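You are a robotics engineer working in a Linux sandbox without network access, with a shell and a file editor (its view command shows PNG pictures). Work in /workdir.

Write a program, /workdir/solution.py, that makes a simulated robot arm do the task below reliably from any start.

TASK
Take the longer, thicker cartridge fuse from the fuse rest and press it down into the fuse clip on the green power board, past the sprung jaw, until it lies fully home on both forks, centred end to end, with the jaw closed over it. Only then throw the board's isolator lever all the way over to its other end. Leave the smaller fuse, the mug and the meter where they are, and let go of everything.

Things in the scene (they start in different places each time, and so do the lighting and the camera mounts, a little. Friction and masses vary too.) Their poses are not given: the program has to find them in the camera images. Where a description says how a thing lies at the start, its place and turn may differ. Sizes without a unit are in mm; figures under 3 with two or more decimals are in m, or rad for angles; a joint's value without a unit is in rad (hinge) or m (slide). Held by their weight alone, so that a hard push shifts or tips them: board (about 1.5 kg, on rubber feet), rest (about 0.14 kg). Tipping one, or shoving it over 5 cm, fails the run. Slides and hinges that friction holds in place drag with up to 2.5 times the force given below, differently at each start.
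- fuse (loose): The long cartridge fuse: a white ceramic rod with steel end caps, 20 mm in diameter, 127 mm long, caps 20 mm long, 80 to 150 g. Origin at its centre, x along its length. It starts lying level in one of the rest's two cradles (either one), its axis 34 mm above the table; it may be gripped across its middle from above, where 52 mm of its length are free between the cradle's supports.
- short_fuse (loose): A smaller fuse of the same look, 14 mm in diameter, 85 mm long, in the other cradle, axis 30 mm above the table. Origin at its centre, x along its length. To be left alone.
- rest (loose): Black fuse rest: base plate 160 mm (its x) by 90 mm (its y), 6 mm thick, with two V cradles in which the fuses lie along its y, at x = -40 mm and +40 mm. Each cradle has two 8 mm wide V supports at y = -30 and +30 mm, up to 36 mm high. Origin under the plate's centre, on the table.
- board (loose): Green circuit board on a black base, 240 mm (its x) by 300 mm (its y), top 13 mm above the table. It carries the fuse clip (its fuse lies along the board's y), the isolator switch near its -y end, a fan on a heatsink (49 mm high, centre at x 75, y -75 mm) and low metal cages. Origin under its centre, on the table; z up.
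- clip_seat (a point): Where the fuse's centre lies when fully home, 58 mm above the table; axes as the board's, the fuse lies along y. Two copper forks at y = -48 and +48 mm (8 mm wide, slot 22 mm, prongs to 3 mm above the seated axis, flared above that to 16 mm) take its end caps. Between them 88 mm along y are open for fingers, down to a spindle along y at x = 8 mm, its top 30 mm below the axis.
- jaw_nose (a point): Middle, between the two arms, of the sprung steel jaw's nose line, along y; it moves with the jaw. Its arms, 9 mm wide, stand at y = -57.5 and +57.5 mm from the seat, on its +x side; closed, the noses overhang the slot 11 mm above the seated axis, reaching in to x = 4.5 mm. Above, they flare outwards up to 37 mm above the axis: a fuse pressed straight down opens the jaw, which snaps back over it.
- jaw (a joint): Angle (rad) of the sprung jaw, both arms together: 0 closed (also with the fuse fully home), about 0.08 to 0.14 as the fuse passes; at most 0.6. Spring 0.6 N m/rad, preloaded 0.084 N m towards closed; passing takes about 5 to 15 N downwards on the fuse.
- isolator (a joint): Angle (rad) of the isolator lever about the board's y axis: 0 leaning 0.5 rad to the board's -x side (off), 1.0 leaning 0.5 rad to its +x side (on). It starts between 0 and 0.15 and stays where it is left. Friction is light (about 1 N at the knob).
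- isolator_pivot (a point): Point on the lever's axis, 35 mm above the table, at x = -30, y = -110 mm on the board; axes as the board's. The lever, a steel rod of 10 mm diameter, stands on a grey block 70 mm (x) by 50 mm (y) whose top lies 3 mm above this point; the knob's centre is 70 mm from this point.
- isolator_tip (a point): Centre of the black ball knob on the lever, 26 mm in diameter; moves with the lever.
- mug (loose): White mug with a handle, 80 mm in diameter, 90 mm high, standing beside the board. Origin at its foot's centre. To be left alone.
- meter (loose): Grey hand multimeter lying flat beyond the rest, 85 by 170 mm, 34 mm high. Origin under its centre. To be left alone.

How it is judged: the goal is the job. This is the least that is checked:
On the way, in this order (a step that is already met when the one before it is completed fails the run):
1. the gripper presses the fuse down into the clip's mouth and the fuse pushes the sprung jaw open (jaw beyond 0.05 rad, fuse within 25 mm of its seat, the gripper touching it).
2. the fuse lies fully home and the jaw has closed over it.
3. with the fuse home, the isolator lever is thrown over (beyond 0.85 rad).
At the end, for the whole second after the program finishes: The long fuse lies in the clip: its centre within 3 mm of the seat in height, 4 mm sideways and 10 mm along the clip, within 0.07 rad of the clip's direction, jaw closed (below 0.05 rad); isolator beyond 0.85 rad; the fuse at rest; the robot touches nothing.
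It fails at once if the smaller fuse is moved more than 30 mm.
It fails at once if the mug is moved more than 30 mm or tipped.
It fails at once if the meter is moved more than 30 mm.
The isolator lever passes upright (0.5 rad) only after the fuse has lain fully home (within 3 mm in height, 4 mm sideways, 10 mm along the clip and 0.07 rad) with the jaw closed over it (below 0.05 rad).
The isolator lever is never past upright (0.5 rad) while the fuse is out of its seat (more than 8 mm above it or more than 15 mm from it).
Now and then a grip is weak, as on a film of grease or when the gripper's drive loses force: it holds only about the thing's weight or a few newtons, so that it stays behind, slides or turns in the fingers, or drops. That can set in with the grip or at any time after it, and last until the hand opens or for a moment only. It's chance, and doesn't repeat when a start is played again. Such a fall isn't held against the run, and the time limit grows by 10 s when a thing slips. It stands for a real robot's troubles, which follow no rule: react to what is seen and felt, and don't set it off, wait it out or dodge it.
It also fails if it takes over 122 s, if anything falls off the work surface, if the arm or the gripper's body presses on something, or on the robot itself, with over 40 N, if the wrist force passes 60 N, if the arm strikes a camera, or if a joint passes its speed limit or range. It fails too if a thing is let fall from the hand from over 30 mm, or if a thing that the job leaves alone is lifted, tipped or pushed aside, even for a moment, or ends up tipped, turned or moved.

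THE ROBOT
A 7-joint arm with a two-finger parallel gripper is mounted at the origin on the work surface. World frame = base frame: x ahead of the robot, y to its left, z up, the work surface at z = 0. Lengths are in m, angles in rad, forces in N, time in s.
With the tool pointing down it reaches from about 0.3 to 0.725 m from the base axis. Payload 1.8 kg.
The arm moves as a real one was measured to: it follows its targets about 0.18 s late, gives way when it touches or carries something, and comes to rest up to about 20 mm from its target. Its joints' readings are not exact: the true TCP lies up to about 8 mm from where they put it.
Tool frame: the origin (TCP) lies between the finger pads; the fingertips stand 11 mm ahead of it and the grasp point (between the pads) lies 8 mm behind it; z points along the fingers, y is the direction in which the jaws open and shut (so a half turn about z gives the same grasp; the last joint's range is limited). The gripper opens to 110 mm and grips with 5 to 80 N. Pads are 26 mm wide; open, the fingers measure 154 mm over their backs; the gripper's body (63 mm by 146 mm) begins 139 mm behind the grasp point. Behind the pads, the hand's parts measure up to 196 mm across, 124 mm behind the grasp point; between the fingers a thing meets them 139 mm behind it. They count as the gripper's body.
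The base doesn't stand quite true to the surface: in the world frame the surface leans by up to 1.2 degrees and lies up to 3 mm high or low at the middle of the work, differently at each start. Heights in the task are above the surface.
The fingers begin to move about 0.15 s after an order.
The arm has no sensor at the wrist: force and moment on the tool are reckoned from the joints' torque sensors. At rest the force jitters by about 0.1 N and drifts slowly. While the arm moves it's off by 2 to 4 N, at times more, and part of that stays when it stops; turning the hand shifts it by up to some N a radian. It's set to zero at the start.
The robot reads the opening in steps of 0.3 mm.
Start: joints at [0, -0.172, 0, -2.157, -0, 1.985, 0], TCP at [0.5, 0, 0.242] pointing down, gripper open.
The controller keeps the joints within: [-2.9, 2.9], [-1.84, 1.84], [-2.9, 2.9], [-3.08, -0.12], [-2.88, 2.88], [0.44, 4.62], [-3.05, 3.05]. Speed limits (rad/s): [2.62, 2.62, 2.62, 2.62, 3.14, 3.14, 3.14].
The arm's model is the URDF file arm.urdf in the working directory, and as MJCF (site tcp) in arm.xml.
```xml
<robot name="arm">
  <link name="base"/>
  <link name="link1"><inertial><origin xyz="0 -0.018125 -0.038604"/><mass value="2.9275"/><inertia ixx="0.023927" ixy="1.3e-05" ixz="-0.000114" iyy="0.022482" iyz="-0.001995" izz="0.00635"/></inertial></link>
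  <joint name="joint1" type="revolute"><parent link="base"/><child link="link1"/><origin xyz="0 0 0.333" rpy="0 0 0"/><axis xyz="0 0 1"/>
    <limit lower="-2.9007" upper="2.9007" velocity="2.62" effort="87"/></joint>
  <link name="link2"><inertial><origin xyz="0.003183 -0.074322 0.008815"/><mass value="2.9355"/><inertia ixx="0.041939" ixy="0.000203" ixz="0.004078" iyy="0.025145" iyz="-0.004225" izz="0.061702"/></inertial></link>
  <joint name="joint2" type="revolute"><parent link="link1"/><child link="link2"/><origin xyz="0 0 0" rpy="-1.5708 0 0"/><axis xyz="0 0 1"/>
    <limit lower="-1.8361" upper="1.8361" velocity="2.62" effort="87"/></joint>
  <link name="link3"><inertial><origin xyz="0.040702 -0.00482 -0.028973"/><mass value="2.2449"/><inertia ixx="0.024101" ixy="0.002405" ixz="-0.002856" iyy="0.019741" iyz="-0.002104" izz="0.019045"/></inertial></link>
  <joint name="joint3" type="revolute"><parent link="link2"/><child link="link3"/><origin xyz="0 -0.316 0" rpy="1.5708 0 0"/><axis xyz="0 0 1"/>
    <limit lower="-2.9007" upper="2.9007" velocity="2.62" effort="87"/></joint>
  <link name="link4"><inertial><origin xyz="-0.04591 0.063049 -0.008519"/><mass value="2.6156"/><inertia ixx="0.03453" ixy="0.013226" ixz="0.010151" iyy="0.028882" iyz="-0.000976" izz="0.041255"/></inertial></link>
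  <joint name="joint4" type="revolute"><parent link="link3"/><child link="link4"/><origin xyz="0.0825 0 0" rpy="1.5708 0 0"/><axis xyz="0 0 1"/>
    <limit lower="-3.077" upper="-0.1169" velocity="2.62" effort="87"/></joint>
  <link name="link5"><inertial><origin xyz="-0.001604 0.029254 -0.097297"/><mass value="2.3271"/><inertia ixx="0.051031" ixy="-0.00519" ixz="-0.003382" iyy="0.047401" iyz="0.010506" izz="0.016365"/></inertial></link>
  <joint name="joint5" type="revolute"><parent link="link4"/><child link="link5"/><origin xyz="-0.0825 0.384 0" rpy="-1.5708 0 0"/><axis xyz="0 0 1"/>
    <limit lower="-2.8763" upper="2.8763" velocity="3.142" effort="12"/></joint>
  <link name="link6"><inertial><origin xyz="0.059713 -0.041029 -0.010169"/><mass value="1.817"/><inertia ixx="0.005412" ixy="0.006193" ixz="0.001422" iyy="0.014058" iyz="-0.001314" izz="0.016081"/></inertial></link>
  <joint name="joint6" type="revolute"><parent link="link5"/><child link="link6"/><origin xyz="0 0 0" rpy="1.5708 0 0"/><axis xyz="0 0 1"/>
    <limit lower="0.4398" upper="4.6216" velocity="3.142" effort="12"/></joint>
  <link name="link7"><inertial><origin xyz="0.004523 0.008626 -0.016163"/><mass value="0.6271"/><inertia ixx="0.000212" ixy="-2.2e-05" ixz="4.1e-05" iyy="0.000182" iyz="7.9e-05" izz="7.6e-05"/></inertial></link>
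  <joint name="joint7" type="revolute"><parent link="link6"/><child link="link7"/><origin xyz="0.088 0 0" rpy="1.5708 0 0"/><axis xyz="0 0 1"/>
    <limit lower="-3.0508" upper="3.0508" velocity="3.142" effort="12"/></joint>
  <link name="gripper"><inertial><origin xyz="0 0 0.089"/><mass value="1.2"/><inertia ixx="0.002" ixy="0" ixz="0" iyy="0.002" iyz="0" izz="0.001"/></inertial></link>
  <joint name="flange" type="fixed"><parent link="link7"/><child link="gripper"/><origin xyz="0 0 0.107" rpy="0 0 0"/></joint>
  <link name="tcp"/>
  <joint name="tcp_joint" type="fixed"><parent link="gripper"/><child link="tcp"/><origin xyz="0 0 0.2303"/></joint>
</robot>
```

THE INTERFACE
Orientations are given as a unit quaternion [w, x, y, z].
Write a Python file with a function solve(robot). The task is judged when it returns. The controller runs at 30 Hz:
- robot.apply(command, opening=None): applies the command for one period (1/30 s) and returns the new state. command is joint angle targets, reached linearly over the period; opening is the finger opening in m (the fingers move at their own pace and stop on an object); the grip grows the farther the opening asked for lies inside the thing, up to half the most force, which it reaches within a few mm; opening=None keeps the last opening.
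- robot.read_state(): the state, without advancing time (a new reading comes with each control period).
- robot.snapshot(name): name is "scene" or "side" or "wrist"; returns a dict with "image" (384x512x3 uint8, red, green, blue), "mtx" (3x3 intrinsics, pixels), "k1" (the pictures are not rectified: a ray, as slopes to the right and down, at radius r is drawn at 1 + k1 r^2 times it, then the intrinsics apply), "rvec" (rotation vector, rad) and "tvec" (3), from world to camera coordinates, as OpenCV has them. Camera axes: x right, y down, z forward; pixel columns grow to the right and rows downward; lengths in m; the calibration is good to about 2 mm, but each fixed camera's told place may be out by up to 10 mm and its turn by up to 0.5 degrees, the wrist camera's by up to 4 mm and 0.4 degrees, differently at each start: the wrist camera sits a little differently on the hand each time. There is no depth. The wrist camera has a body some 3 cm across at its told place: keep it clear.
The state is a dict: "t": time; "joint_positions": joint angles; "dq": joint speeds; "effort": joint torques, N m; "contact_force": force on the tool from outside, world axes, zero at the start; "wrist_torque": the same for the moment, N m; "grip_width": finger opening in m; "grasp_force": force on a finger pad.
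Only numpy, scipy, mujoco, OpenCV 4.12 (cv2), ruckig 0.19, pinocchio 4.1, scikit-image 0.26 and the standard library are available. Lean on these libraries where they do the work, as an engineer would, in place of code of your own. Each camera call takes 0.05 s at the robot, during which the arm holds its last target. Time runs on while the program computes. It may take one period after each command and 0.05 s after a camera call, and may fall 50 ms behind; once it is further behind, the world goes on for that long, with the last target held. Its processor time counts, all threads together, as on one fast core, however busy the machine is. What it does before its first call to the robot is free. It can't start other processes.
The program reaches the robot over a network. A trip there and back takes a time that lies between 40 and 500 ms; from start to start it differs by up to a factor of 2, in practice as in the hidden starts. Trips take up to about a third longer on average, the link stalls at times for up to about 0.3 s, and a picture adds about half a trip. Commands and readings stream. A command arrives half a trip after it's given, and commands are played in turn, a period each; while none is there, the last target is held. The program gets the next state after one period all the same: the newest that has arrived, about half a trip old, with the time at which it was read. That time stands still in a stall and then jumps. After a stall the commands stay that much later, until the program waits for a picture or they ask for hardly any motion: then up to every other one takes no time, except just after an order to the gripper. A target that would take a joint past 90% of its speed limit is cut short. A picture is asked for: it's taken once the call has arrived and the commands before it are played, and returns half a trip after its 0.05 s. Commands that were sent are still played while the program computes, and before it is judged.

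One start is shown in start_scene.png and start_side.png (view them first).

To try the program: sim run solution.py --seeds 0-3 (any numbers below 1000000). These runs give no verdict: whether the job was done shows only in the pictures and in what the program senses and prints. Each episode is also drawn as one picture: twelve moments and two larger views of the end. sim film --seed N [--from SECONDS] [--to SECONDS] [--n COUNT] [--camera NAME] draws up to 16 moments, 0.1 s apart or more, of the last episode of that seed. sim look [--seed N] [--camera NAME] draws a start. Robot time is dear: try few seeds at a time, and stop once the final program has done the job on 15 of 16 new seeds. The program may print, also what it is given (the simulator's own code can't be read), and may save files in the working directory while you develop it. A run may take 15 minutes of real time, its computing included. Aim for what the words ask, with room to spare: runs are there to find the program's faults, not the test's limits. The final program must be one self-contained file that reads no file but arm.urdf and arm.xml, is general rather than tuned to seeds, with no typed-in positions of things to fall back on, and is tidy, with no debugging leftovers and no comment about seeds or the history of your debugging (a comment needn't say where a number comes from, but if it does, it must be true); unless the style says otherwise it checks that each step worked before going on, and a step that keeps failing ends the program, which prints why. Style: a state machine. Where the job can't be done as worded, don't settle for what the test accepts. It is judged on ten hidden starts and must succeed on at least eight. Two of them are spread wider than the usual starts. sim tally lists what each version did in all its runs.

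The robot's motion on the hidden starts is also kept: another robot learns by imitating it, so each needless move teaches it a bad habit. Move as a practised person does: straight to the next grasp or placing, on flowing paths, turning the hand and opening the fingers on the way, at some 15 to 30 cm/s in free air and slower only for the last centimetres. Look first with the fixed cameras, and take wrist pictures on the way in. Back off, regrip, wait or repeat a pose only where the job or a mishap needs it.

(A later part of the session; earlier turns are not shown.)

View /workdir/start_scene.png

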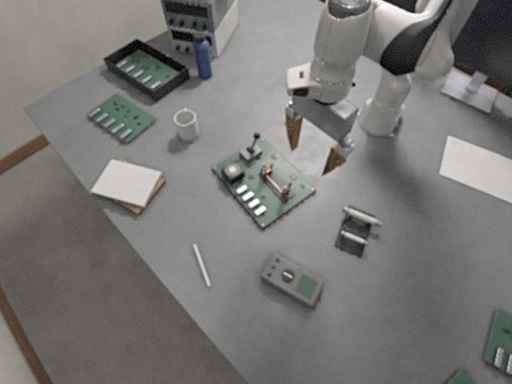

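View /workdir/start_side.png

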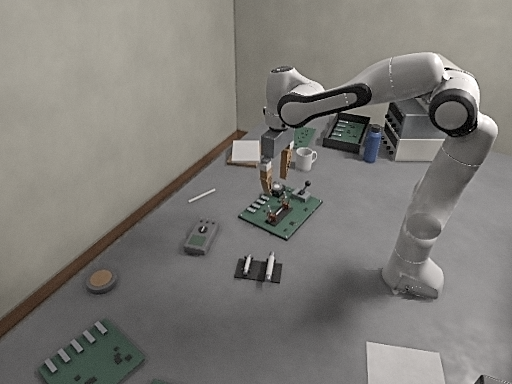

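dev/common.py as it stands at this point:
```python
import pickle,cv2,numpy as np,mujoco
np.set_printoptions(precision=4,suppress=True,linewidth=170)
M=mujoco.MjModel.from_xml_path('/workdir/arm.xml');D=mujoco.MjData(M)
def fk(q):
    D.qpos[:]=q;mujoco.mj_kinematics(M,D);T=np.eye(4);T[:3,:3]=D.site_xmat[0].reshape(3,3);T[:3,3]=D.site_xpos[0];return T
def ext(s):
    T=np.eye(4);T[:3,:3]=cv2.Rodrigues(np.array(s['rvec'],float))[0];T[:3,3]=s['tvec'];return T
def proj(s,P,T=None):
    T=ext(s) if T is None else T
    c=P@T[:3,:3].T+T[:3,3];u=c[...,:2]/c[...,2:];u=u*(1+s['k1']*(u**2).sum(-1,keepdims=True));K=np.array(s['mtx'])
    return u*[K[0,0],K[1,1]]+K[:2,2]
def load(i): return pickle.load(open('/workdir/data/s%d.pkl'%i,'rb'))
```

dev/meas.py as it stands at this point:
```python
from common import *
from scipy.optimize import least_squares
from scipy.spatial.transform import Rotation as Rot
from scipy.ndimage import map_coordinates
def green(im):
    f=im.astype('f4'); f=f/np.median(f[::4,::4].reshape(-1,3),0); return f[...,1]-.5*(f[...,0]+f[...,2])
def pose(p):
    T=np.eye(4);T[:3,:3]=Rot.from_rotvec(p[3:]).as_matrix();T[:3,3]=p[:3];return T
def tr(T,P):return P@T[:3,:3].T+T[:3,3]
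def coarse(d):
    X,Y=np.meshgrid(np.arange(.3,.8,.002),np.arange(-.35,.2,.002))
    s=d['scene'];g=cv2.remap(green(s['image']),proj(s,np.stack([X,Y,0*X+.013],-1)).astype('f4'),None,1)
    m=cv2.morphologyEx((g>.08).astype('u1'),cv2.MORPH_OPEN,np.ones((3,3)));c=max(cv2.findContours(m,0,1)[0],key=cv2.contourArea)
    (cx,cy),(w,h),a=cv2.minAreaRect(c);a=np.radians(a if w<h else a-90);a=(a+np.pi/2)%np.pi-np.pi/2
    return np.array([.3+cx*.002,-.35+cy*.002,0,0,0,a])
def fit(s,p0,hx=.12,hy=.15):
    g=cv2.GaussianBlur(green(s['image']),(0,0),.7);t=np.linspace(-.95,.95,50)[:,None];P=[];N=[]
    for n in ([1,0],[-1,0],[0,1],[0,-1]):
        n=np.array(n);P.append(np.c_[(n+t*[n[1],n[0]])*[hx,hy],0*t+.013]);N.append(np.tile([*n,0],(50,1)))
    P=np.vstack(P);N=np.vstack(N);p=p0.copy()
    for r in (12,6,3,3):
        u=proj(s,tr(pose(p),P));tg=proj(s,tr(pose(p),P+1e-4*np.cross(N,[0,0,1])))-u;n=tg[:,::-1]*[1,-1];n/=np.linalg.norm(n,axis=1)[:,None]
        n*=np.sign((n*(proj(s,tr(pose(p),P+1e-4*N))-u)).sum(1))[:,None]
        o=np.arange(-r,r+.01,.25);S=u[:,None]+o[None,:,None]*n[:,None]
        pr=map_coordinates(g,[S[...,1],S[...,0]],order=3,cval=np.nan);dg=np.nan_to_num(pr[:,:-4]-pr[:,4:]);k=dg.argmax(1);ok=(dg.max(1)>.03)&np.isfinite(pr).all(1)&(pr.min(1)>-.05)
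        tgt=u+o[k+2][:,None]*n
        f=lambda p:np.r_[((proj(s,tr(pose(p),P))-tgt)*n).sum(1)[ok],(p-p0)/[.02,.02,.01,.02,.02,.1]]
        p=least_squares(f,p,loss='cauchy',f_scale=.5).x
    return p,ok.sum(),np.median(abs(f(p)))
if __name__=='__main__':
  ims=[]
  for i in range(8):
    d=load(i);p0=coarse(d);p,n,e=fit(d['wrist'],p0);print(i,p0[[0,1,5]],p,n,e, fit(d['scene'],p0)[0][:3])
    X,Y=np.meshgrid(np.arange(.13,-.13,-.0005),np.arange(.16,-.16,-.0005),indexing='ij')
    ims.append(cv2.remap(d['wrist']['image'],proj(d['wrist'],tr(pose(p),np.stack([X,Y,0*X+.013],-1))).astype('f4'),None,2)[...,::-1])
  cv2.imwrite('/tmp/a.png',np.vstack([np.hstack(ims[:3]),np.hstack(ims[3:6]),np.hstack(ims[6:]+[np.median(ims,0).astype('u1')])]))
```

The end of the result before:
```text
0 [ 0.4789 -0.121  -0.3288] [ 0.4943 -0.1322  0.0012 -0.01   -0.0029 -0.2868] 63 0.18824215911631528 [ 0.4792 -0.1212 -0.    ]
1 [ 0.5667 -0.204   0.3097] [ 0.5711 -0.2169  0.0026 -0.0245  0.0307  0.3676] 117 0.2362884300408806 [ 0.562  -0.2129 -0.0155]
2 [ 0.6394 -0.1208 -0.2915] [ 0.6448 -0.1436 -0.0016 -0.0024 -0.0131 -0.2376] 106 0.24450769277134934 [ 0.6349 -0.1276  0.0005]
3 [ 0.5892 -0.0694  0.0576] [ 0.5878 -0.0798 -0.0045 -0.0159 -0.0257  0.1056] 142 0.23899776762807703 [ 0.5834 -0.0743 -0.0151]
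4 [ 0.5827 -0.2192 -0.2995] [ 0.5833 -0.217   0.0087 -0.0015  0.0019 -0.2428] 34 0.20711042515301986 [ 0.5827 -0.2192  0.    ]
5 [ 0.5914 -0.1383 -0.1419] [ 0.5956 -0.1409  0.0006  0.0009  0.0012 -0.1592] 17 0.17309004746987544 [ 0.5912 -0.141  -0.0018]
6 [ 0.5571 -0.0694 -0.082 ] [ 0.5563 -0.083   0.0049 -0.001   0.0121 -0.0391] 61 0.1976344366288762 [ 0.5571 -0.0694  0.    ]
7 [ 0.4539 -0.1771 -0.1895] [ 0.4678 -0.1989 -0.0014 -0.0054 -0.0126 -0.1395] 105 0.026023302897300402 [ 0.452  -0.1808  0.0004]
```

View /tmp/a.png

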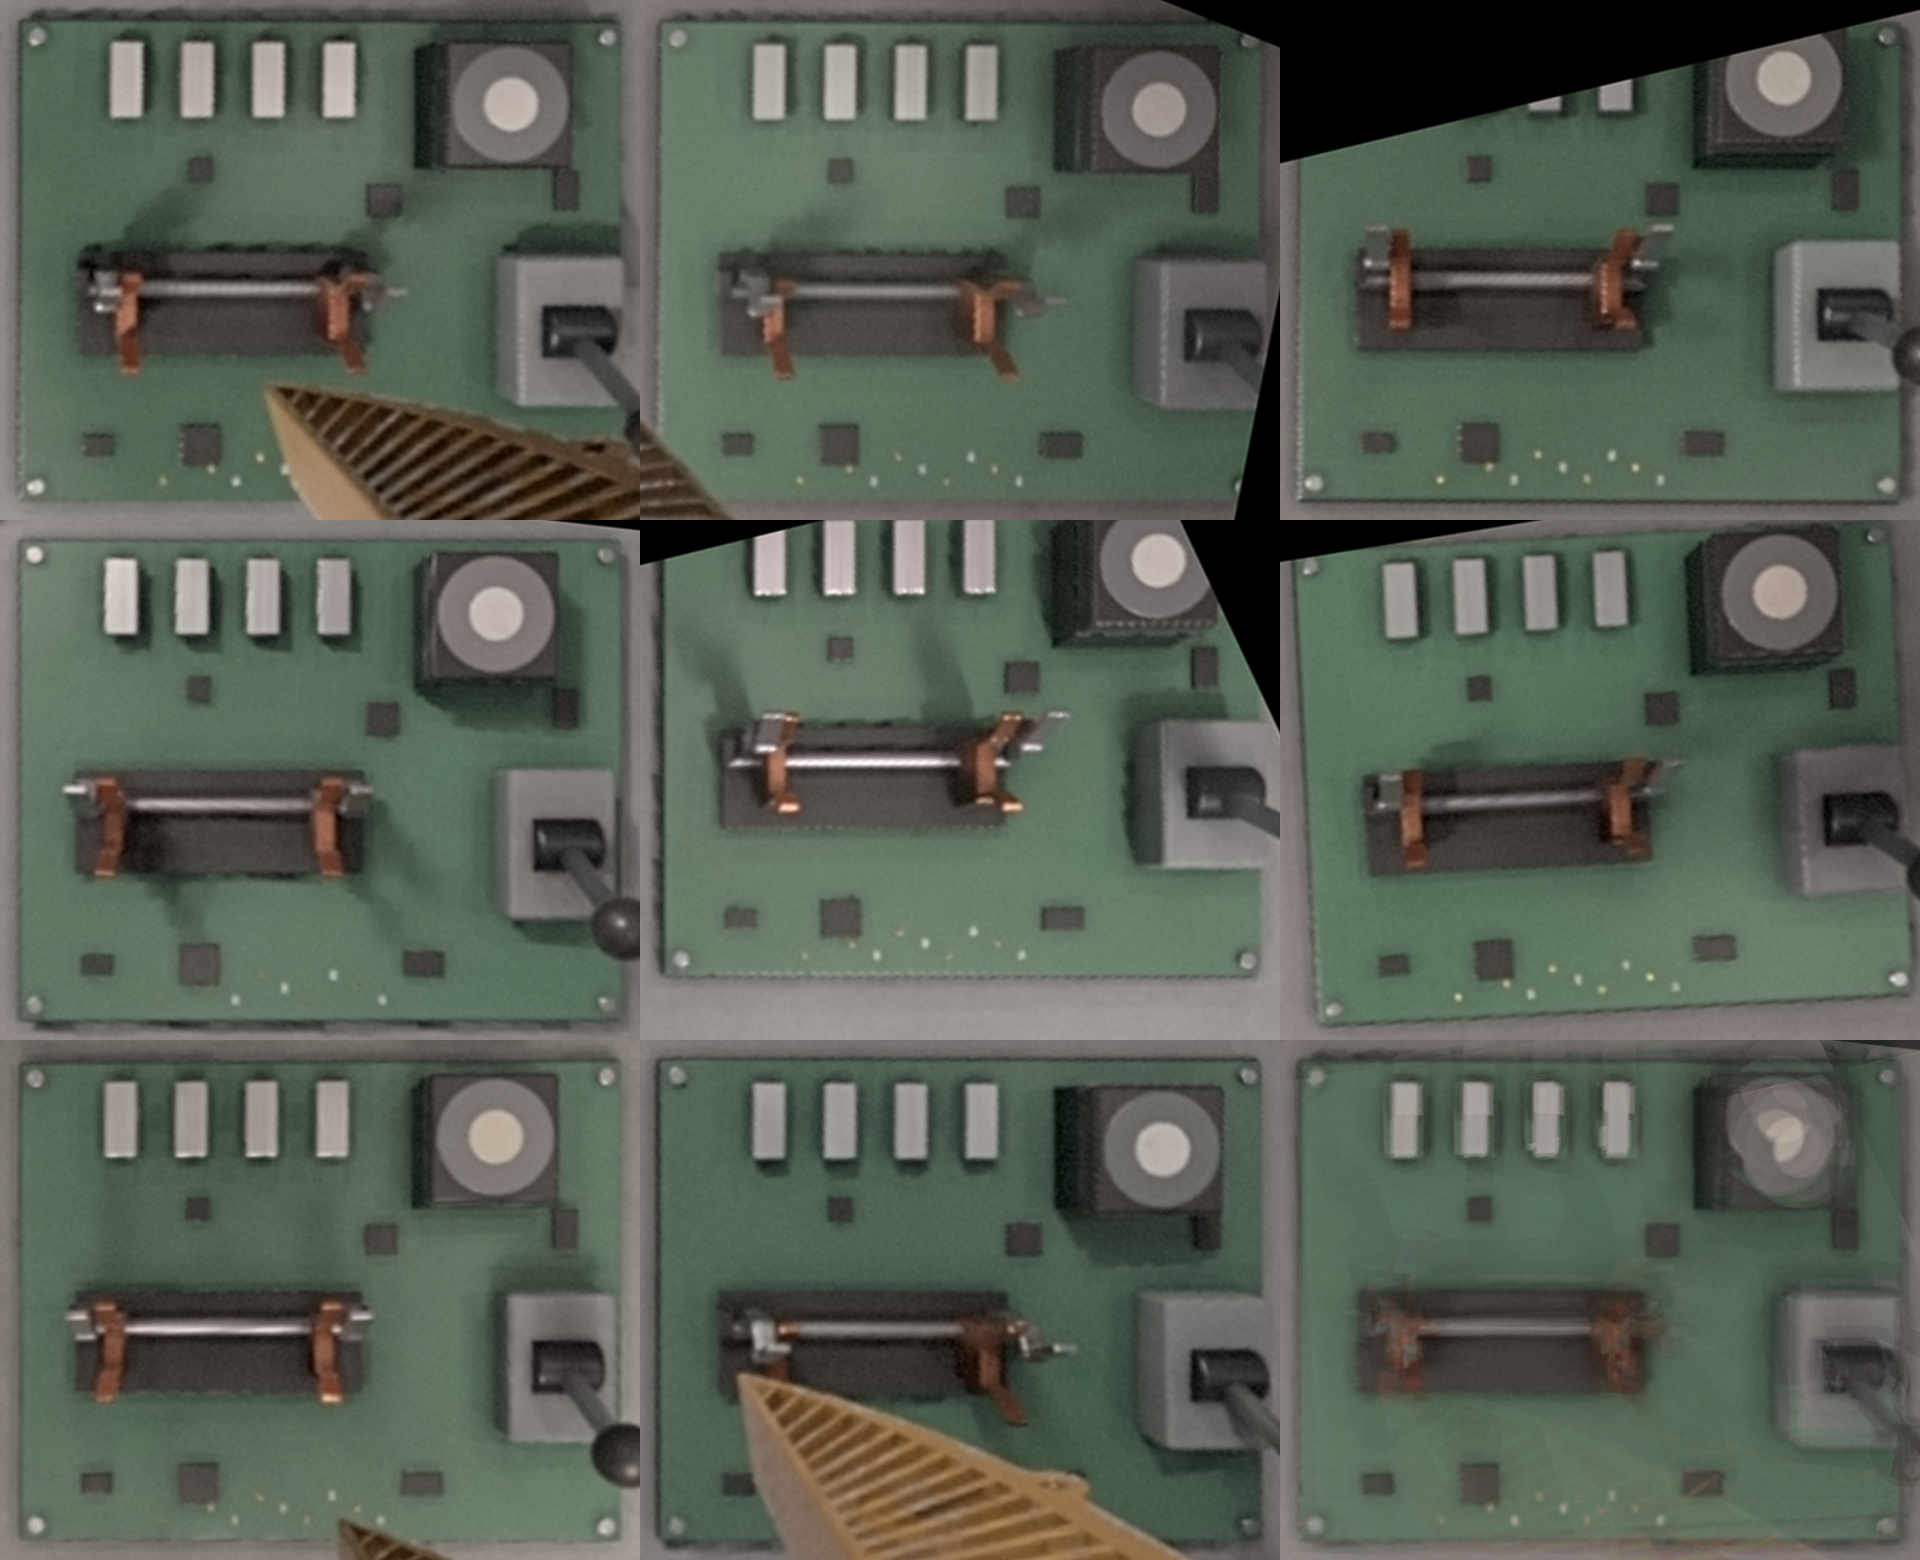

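```bash
cd /workdir/dev; cat > coarse.py <<'E'
import cv2, numpy as np, mujoco
from scipy.spatial.transform import Rotation
cv2.setNumThreads(1)
def frame(pos=(0,0,0), rotvec=(0,0,0)):
    T=np.eye(4); T[:3,:3]=cv2.Rodrigues(np.array(rotvec,float))[0]; T[:3,3]=np.ravel(pos); return T
def moved(T,P): return np.asarray(P)@T[:3,:3].T+T[:3,3]
class View:
    def __init__(self,shot):
        self.K=np.array(shot['mtx'],float); self.k1=float(shot['k1']); self.T=frame(shot['tvec'],shot['rvec'])
        rgb=shot['image'].astype(np.float32); rgb/=np.median(rgb[::6,::6].reshape(-1,3),axis=0)
        r,g,b=cv2.split(rgb); self.light=(r+g+b)/3; self.green=g-(r+b)/2
        self.greenness=np.clip(self.green/(self.light+.1)/.2,0,1)
    def project(self,P):
        c=moved(self.T,P); u=c[...,:2]/c[...,2:]; u=u*(1+self.k1*np.minimum((u*u).sum(-1,keepdims=True),3))
        return u*self.K[[0,1],[0,1]]+self.K[:2,2]
    def plan(self,img,xs,ys,z,fill):
        X,Y=np.meshgrid(xs,ys); u=self.project(np.dstack([X,Y,np.full_like(X,z)])).astype(np.float32)
        return cv2.remap(img,u,None,cv2.INTER_LINEAR,borderValue=fill)
def stencil(rects,yaw,step):
    n=int(max(np.hypot(abs(x)+a,abs(y)+b) for x,y,a,b,_ in rects)/step)+1
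    X,Y=np.meshgrid(*[np.arange(-n,n+1,dtype=np.float32)*step]*2); c,s=np.cos(yaw),np.sin(yaw); U,V=c*X+s*Y,c*Y-s*X
    out=np.zeros(X.shape,np.float32)
    for x,y,a,b,w in rects:
        m=np.clip((a-abs(U-x))/step+.5,0,1)*np.clip((b-abs(V-y))/step+.5,0,1); out+=w*m/m.sum()
    return out
BOARD=[('greenness',.013,[(0,0,.12,.15,3),(0,0,.14,.17,-2.3),(-.02,.05,.025,.07,-.25),(.075,-.075,.035,.035,-.25),(-.03,-.11,.035,.025,-.2)])]
REST=[('light',.006,[(0,0,.08,.045,-2),(0,0,.095,.06,2)]),
      ('light',.034,[(.04,0,.008,.048,1.5),(.04,0,.024,.048,-1.5),(-.04,0,.006,.028,.7),(-.04,0,.02,.028,-.7)])]
def scores(v,pat,xs,ys,yaws):
    step=xs[1]-xs[0]; S=0
    for ch,z,rects in pat:
        m=v.plan(getattr(v,ch),xs,ys,z,0 if ch=='greenness' else 1)
        S=S+np.array([cv2.filter2D(m,-1,stencil(rects,a,step),borderType=cv2.BORDER_REPLICATE) for a in yaws])
    return S
def find(views,pat):
    xs=np.arange(.2,.85,.005); ys=np.arange(-.55,.55,.005); yaws=np.radians(np.arange(-180,180,10))
    S=[scores(v,pat,xs,ys,yaws) for v in views]
    tot=sum(np.array([cv2.dilate(l,np.ones((5,5))) for l in s]) for s in S)
    k,j,i=np.unravel_index(tot.argmax(),tot.shape); res=[]
    for v in views:
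        x2=xs[i]+np.arange(-.2,.2,.003); y2=ys[j]+np.arange(-.2,.2,.003); a2=yaws[k]+np.radians(np.arange(-9,10,3))
        s=scores(v,pat,x2,y2,a2); c,b,a=np.unravel_index(s.argmax(),s.shape); res.append([x2[a],y2[b],a2[c],s.max()])
    return np.array(res),tot,(k,j,i)
E
python -c "
from common import *
from coarse import *
import time
for i in range(8):
    d=load(i);t=time.process_time();V=[View(d[n]) for n in ('scene','side')]
    for p in (BOARD,REST):
        r,tot,(k,j,ii)=find(V,p);t2=tot.copy();t2[:,max(j-14,0):j+14,max(ii-14,0):ii+14]=0
        print(i,r.ravel(),'%.2f flip %.2f else %.2f'%(tot.max(),tot[(k+18)%36].max(),t2.max()))
    print(time.process_time()-t)
"
```

```text
0 [ 0.474  -0.126  -0.3491  0.448   0.48   -0.102  -0.3491  0.4675] 0.91 flip 0.62 else 0.65
0 [0.569  0.323  0.1222 1.2609 0.575  0.335  0.1222 1.6664] 2.78 flip 2.41 else 1.61
1.5764597189999998
1 [ 0.565  -0.211   0.2967  0.5342  0.553  -0.205   0.3491  0.5605] 1.07 flip 0.66 else 0.72
1 [0.625  0.24   2.7227 1.264  0.613  0.24   2.7227 1.6491] 2.72 flip 2.42 else 1.78
1.5677750589999997
2 [ 0.638  -0.126  -0.2967  0.4127  0.647  -0.117  -0.2967  0.4351] 0.82 flip 0.57 else 0.60
2 [0.452  0.362  0.     1.5076 0.47   0.365  0.     1.8691] 3.24 flip 2.84 else 1.93
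1.6568519540000004
3 [ 0.585  -0.072   0.0524  0.5719  0.585  -0.087   0.0524  0.437 ] 0.99 flip 0.65 else 0.70
3 [ 0.542   0.205  -0.6981  1.3821  0.542   0.199  -0.6458  1.1983] 2.51 flip 2.35 else 1.51
1.4980258910000002
4 [ 0.578  -0.229  -0.2967  0.3612  0.59   -0.202  -0.2443  0.3599] 0.70 flip 0.51 else 0.53
4 [ 0.451   0.236  -3.194   0.8248  0.46    0.242  -3.2463  1.1551] 1.85 flip 1.70 else 1.11
1.3940732570000005
5 [ 0.587  -0.143  -0.1745  0.5129  0.587  -0.125  -0.1745  0.5519] 1.06 flip 0.68 else 0.73
5 [ 0.366   0.277  -0.576   1.474   0.372   0.28   -0.5236  1.6759] 3.04 flip 2.66 else 1.74
1.4220407369999997
6 [ 0.555  -0.077  -0.1222  0.3357  0.555  -0.089  -0.0698  0.4245] 0.72 flip 0.54 else 0.56
6 [ 0.544   0.277  -0.2269  1.      0.553   0.28   -0.2269  1.6669] 2.55 flip 2.19 else 1.51
1.4881723640000004
7 [ 0.45   -0.183  -0.2269  0.4899  0.462  -0.18   -0.1745  0.373 ] 0.86 flip 0.57 else 0.62
7 [ 0.5     0.279  -3.0892  1.5107  0.515   0.282  -3.0892  1.5833] 2.97 flip 2.61 else 1.75
1.7551928659999998
```

```bash
cd /workdir/dev; cat > probe1_tail.py <<'E'
import pickle,time
M=mujoco.MjModel.from_xml_path('arm.xml');D=mujoco.MjData(M)
Q0=np.array([0,-.172,0,-2.157,0,1.985,0])
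def fk(q):
    D.qpos[:]=q;mujoco.mj_kinematics(M,D);T=np.eye(4);T[:3,:3]=D.site_xmat[0].reshape(3,3);T[:3,3]=D.site_xpos[0];return T
def ik(T,q):
    q=q.copy();J=np.zeros((6,7))
    for _ in range(4):
        A=fk(q);mujoco.mj_comPos(M,D);mujoco.mj_jacSite(M,D,J[:3],J[3:],0)
        e=np.r_[T[:3,3]-A[:3,3],cv2.Rodrigues(T[:3,:3]@A[:3,:3].T)[0].ravel()]
        k=[0,1,3,4,5,6];q[k]+=np.linalg.solve(J[:,k],e)
    return q
def down(p):
    return frame(p[:3],(0,0,p[3]))@np.diag([1.,-1,-1,1])
def solve(robot):
    log=[];shots=[]
    def snap(n):
        s=robot.snapshot(n);shots.append((n,len(log),s,robot.read_state()));return s
    V=[View(snap(n)) for n in ('scene','side')];snap('wrist')
    b=find(V,BOARD)[0].mean(0);r=find(V,REST)[0].mean(0)
    cur=[np.array([.5,0,.242,0]),Q0.copy()]
    def go(p,T,op=None,hold=0):
        p=np.array(p,float);p0=cur[0];n=int(T*30)
        for i in range(1,n+1+int(hold*30)):
            s=min(i/n,1);s=s**3*(10-15*s+6*s*s);cur[1]=ik(down(p0+(p-p0)*s),cur[1]);st=robot.apply(cur[1],op);log.append((cur[1].copy(),op,st))
        cur[0]=p
    f=r[:2]+.04*np.array([np.cos(r[2]),np.sin(r[2])]);yb=b[2]+np.pi/2;yf=yb+(r[2]-b[2]+np.pi/2)%np.pi-np.pi/2
    go([*f,.13,yf],2,.06,.3);snap('wrist');go(cur[0],.5);snap('wrist')
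    go([*f,.08,yf],1,None,1);snap('wrist')
    Tb=frame([*b[:2],0],(0,0,b[2]));c=moved(Tb,[-.02,.05,0])
    go([*f,.16,yf],.8,.02);go([*c[:2],.16,yb],1.6,None,1);snap('wrist')
    for d in ([.004,0,0],[.004,0,0],[-.008,0,0],[0,.004,0],[0,.004,0],[0,-.008,0],[0,0,-.004],[0,0,-.03]):
        go(cur[0]+[*d,0],.4,None,.6)
    snap('wrist')
    k=moved(Tb,[-.06,-.11,0]);go([*c[:2],.17,yb],.6,.05);go([*k[:2],.17,yb],1,None,.8);snap('wrist')
    pickle.dump(dict(log=log,shots=shots,b=b,r=r),open('/workdir/data/p1_%d.pkl'%round(shots[0][2]['tvec'][0]*1e4),'wb'))
E
cat coarse.py probe1_tail.py > probe1.py; cd ..; sim run dev/probe1.py --seeds 3-6; ls data pics
```

```text
seed 3: ran (26.37 s, 0.28 s of it while the program computed)
  peaks (forces smoothed over 0.04 s; joint_speed as a share of its limit): {'wrist_N': 2.07, 'joint_speed': 0.4}
seed 4: ran (28.71 s, 0.28 s of it while the program computed)
  peaks (forces smoothed over 0.04 s; joint_speed as a share of its limit): {'wrist_N': 2.33, 'joint_speed': 0.38}
seed 5: ran (25.92 s, 0.28 s of it while the program computed)
  peaks (forces smoothed over 0.04 s; joint_speed as a share of its limit): {'wrist_N': 2.17, 'joint_speed': 0.42}
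seed 6: ran (28.22 s, 0.38 s of it while the program computed)
  peaks (forces smoothed over 0.04 s; joint_speed as a share of its limit): {'wrist_N': 2.04, 'joint_speed': 0.26}
seed 3 drawn, picture: /workdir/pics/film_12_3.png
seed 4 drawn, picture: /workdir/pics/film_12_4.png
seed 5 drawn, picture: /workdir/pics/film_12_5.png
seed 6 drawn, picture: /workdir/pics/film_12_6.png
4 run
data:
p1_4458.pkl
p1_4733.pkl
p1_4978.pkl
p1_5201.pkl
s0.pkl
s1.pkl
s2.pkl
s3.pkl
s4.pkl
s5.pkl
s6.pkl
s7.pkl

pics:
film_12_3.png
film_12_4.png
film_12_5.png
film_12_6.png
look_1.png
look_2.png
look_3.png
```

```bash
cd /workdir/dev; cat > plot.py <<'E'
import numpy as np,cv2
def plot(panels,fn,W=1700,H=190):
    cols=[(0,0,220),(0,150,0),(220,0,0),(0,140,220),(160,0,160),(140,140,0),(0,0,0)];out=[]
    x0=min(np.min(x) for _,ls in panels for x,y in ls);x1=max(np.max(x) for _,ls in panels for x,y in ls)
    for name,ls in panels:
        im=np.full((H,W,3),255,'u1');lo=min(np.min(y) for x,y in ls);hi=max(np.max(y) for x,y in ls)+1e-9
        X=lambda x:60+(np.array(x)-x0)/(x1-x0)*(W-70);Y=lambda y:H-15-(np.array(y)-lo)/(hi-lo)*(H-30)
        st=10**np.floor(np.log10((hi-lo)/2));st*=1 if (hi-lo)/st<8 else 2
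        for y in np.arange(np.ceil(lo/st)*st,hi,st):cv2.line(im,(60,int(Y(y))),(W,int(Y(y))),(225,)*3);cv2.putText(im,'%.4g'%round(y,6),(2,int(Y(y))+4),0,.4,0)
        for x in np.arange(np.ceil(x0),x1):cv2.line(im,(int(X(x)),0),(int(X(x)),H),(225,)*3);cv2.putText(im,'%d'%x,(int(X(x)),H-2),0,.4,0)
        for (x,y),c in zip(ls,cols):cv2.polylines(im,[np.c_[X(x),Y(y)].astype('i4')],0,c,1,cv2.LINE_AA)
        cv2.putText(im,name,(70,14),0,.5,0);out.append(im)
    cv2.imwrite(fn,np.vstack(out))
E
python -c "
from common import *
from plot import plot
d=pickle.load(open('../data/p1_4978.pkl','rb'));L=d['log']
qc=np.array([l[0] for l in L]);q=np.array([l[2]['joint_positions'] for l in L]);t=np.array([l[2]['t'] for l in L]);F=np.array([l[2]['contact_force'] for l in L])
n=np.arange(len(L))/30
pc=np.array([fk(a)[:3,3] for a in qc]);p=np.array([fk(a)[:3,3] for a in q])
sh=lambda a,k:np.r_[np.repeat(a[:1],k,0),a[:-k]]
e=(p-sh(pc,14))*1e3;eq=(q-sh(qc,14))*1e3
plot([('xyz'[i],[(n,pc[:,i]),(n,p[:,i])]) for i in range(3)]+[('err mm',[(n,np.clip(e[:,i],-25,25)) for i in range(3)]),('err q mrad',[(n,np.clip(eq[:,i],-50,50)) for i in range(7)]),('F',[(n,F[:,i]) for i in range(3)]),('dt',[(n,t-n)]),('w',[(n,[l[2]['grip_width'] for l in L])])],'/tmp/a.png')
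rows=[]
for f in (4978,4458,5201,4733):
  d=pickle.load(open('../data/p1_%d.pkl'%f,'rb'));S=d['shots'];rows.append(np.hstack([S[k][2]['image'][...,::-1] for k in (3,6,7,8)]))
  for s in S[3:]:print(f,s[1],(s[3]['joint_positions']-d['log'][s[1]-1][0])*1e3,(fk(s[3]['joint_positions'])-fk(d['log'][s[1]-1][0]))[:3,3]*1e3,s[3]['contact_force'],np.linalg.inv(ext(s[2])@fk(s[3]['joint_positions']))[:3,3])
cv2.imwrite('/tmp/b.png',np.vstack(rows))
"
```

View /tmp/a.png

View /tmp/b.png

```text
4978 69 [ -3.3137  -5.9283   2.6698 -15.0188   0.0028  -6.6263  16.1827] [-7.9914 -2.7803 -3.7229] [-3.4651  0.1621 -0.8729] [ 0.075   0.0249 -0.2103]
4978 84 [ -3.3258  -5.9461   2.6877 -14.9933   0.0165  -6.6424  16.089 ] [-7.9831 -2.7704 -3.7025] [-2.8082  0.2524 -0.9464] [ 0.0751  0.0249 -0.2105]
4978 144 [ -3.3051  14.1727   2.6914  15.2243   0.0143 -21.2503  16.081 ] [-2.5088 -1.0156 -3.7949] [-1.4144 -0.1996 -0.6813] [ 0.0751  0.0249 -0.2105]
4978 246 [ 4.1283 35.0876 -4.3376 28.7312  0.0316 -8.8849 16.545 ] [ 4.6389 -0.4414 -7.6562] [-1.8919  0.7272 -2.0715] [ 0.0751  0.0249 -0.2106]
4978 486 [  5.1083  13.6684  -0.8798  12.4634   0.0097 -24.6083  16.5493] [-4.6866  2.6005 -4.285 ] [-2.2643 -1.6393  0.5744] [ 0.0751  0.0249 -0.2105]
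4978 558 [  3.4756   7.2167  -5.2072 -11.442   -0.0001  24.4709  14.365 ] [ 1.1614 -1.5343 -7.1303] [-2.7369  0.126  -1.1217] [ 0.0751  0.0249 -0.2106]
4458 69 [ -4.649    5.9886   5.4109   6.1328   0.0187 -21.6583  17.3123] [-4.7157 -2.4669 -2.0625] [ 6.3766 -1.0891  0.35  ] [ 0.075   0.0251 -0.2105]
4458 84 [ -4.6366   5.9876   5.4327   6.1505   0.0176 -21.679   16.9922] [-4.7213 -2.4522 -2.0561] [ 6.4333 -1.5545  0.5389] [ 0.0751  0.0249 -0.2105]
4458 144 [ -4.6513  11.3024   5.4102  11.4042   0.0267 -22.675   16.9777] [-3.6618 -1.7197 -2.7577] [ 5.8053 -1.1224  1.8812] [ 0.0751  0.0249 -0.2105]
4458 246 [  5.1518  -1.4558  -6.1868 -24.0975  -0.0136  32.3091  12.1211] [-0.4083 -0.684  -7.2832] [ 5.3852 -1.0133 -0.0108] [ 0.0751  0.0249 -0.2106]
4458 486 [  4.2954  15.2159  -0.9245  13.214    0.011  -23.0998  12.1038] [-3.7423  3.1047 -5.1815] [ 5.1123 -1.1729  2.5617] [ 0.0751  0.0249 -0.2105]
4458 558 [ 0.8326 35.7647 -3.302  25.9434  0.0082  6.7508 13.756 ] [ 6.3685 -5.7079 -8.5302] [ 5.4245 -0.3073 -0.6433] [ 0.0751  0.0249 -0.2105]
5201 69 [ -4.9846   4.4769   6.4273   3.737    0.0235 -18.5748  17.5625] [-4.6853 -2.3705 -2.102 ] [-0.1868 -4.0428  1.6517] [ 0.0751  0.025  -0.2105]
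5201 84 [ -4.9804   4.4454   6.4311   3.7264   0.017  -18.5635  17.4515] [-4.6826 -2.366  -2.0907] [ 0.1763 -4.2651  1.687 ] [ 0.0751  0.0249 -0.2105]
5201 144 [ -4.9654  10.8691   6.4185  11.1274   0.0012 -20.83    17.4404] [-3.263  -1.2933 -2.4878] [-1.754  -2.9561  0.6745] [ 0.0751  0.0249 -0.2106]
5201 246 [  5.4711  -2.4293  -6.2224 -24.8147   0.0017  32.5778  16.271 ] [-0.5344 -0.4854 -6.9832] [-3.383  -4.1545 -0.4085] [ 0.0751  0.0249 -0.2105]
5201 486 [  4.8934  14.6316  -0.8467  12.2245   0.0042 -22.7306  16.2886] [-4.2244  2.9298 -5.0078] [-1.2139 -5.0576  2.0605] [ 0.0751  0.0249 -0.2105]
5201 558 [-0.9583 35.0878 -1.8522 24.6266  0.0182  4.5963 11.7025] [ 6.0562 -4.5346 -8.1488] [-2.0088 -6.3152  0.038 ] [ 0.0751  0.0249 -0.2105]
4733 69 [ -2.8169  -5.3241   3.9425 -18.7047   0.0052   4.3178  17.1397] [-6.0684 -1.8497 -4.7177] [-7.0959 -2.3258  0.712 ] [ 0.0748  0.0247 -0.2096]
4733 84 [ -2.7866  -5.3153   3.9399 -18.7251   0.0323   4.3366  17.0372] [-6.0832 -1.8299 -4.731 ] [-6.8565 -1.9196  0.3457] [ 0.0751  0.0249 -0.2105]
4733 144 [ -2.819   15.3552   3.9066  17.2043   0.0136 -22.535   16.9679] [-2.912  -0.3546 -4.2605] [-6.1805 -2.1369  1.3455] [ 0.0751  0.0249 -0.2105]
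4733 246 [  4.8571  33.8088  -6.197   32.4299   0.0319 -28.7103  15.728 ] [ 0.1241 -0.7835 -6.206 ] [-5.6289 -2.3405  0.0692] [ 0.0751  0.0249 -0.2105]
4733 486 [  5.5884  13.3212  -1.1965  11.7245   0.0163 -23.7961  15.7491] [-4.6238  2.6115 -4.0885] [-6.606  -1.4905  0.533 ] [ 0.0751  0.0249 -0.2105]
4733 558 [ 0.3992 35.1341 -3.134  20.7453  0.0069 10.9558 11.4637] [ 6.8562 -4.1766 -8.0718] [-6.8585 -2.8378  0.147 ] [ 0.0751  0.0249 -0.2106]
```

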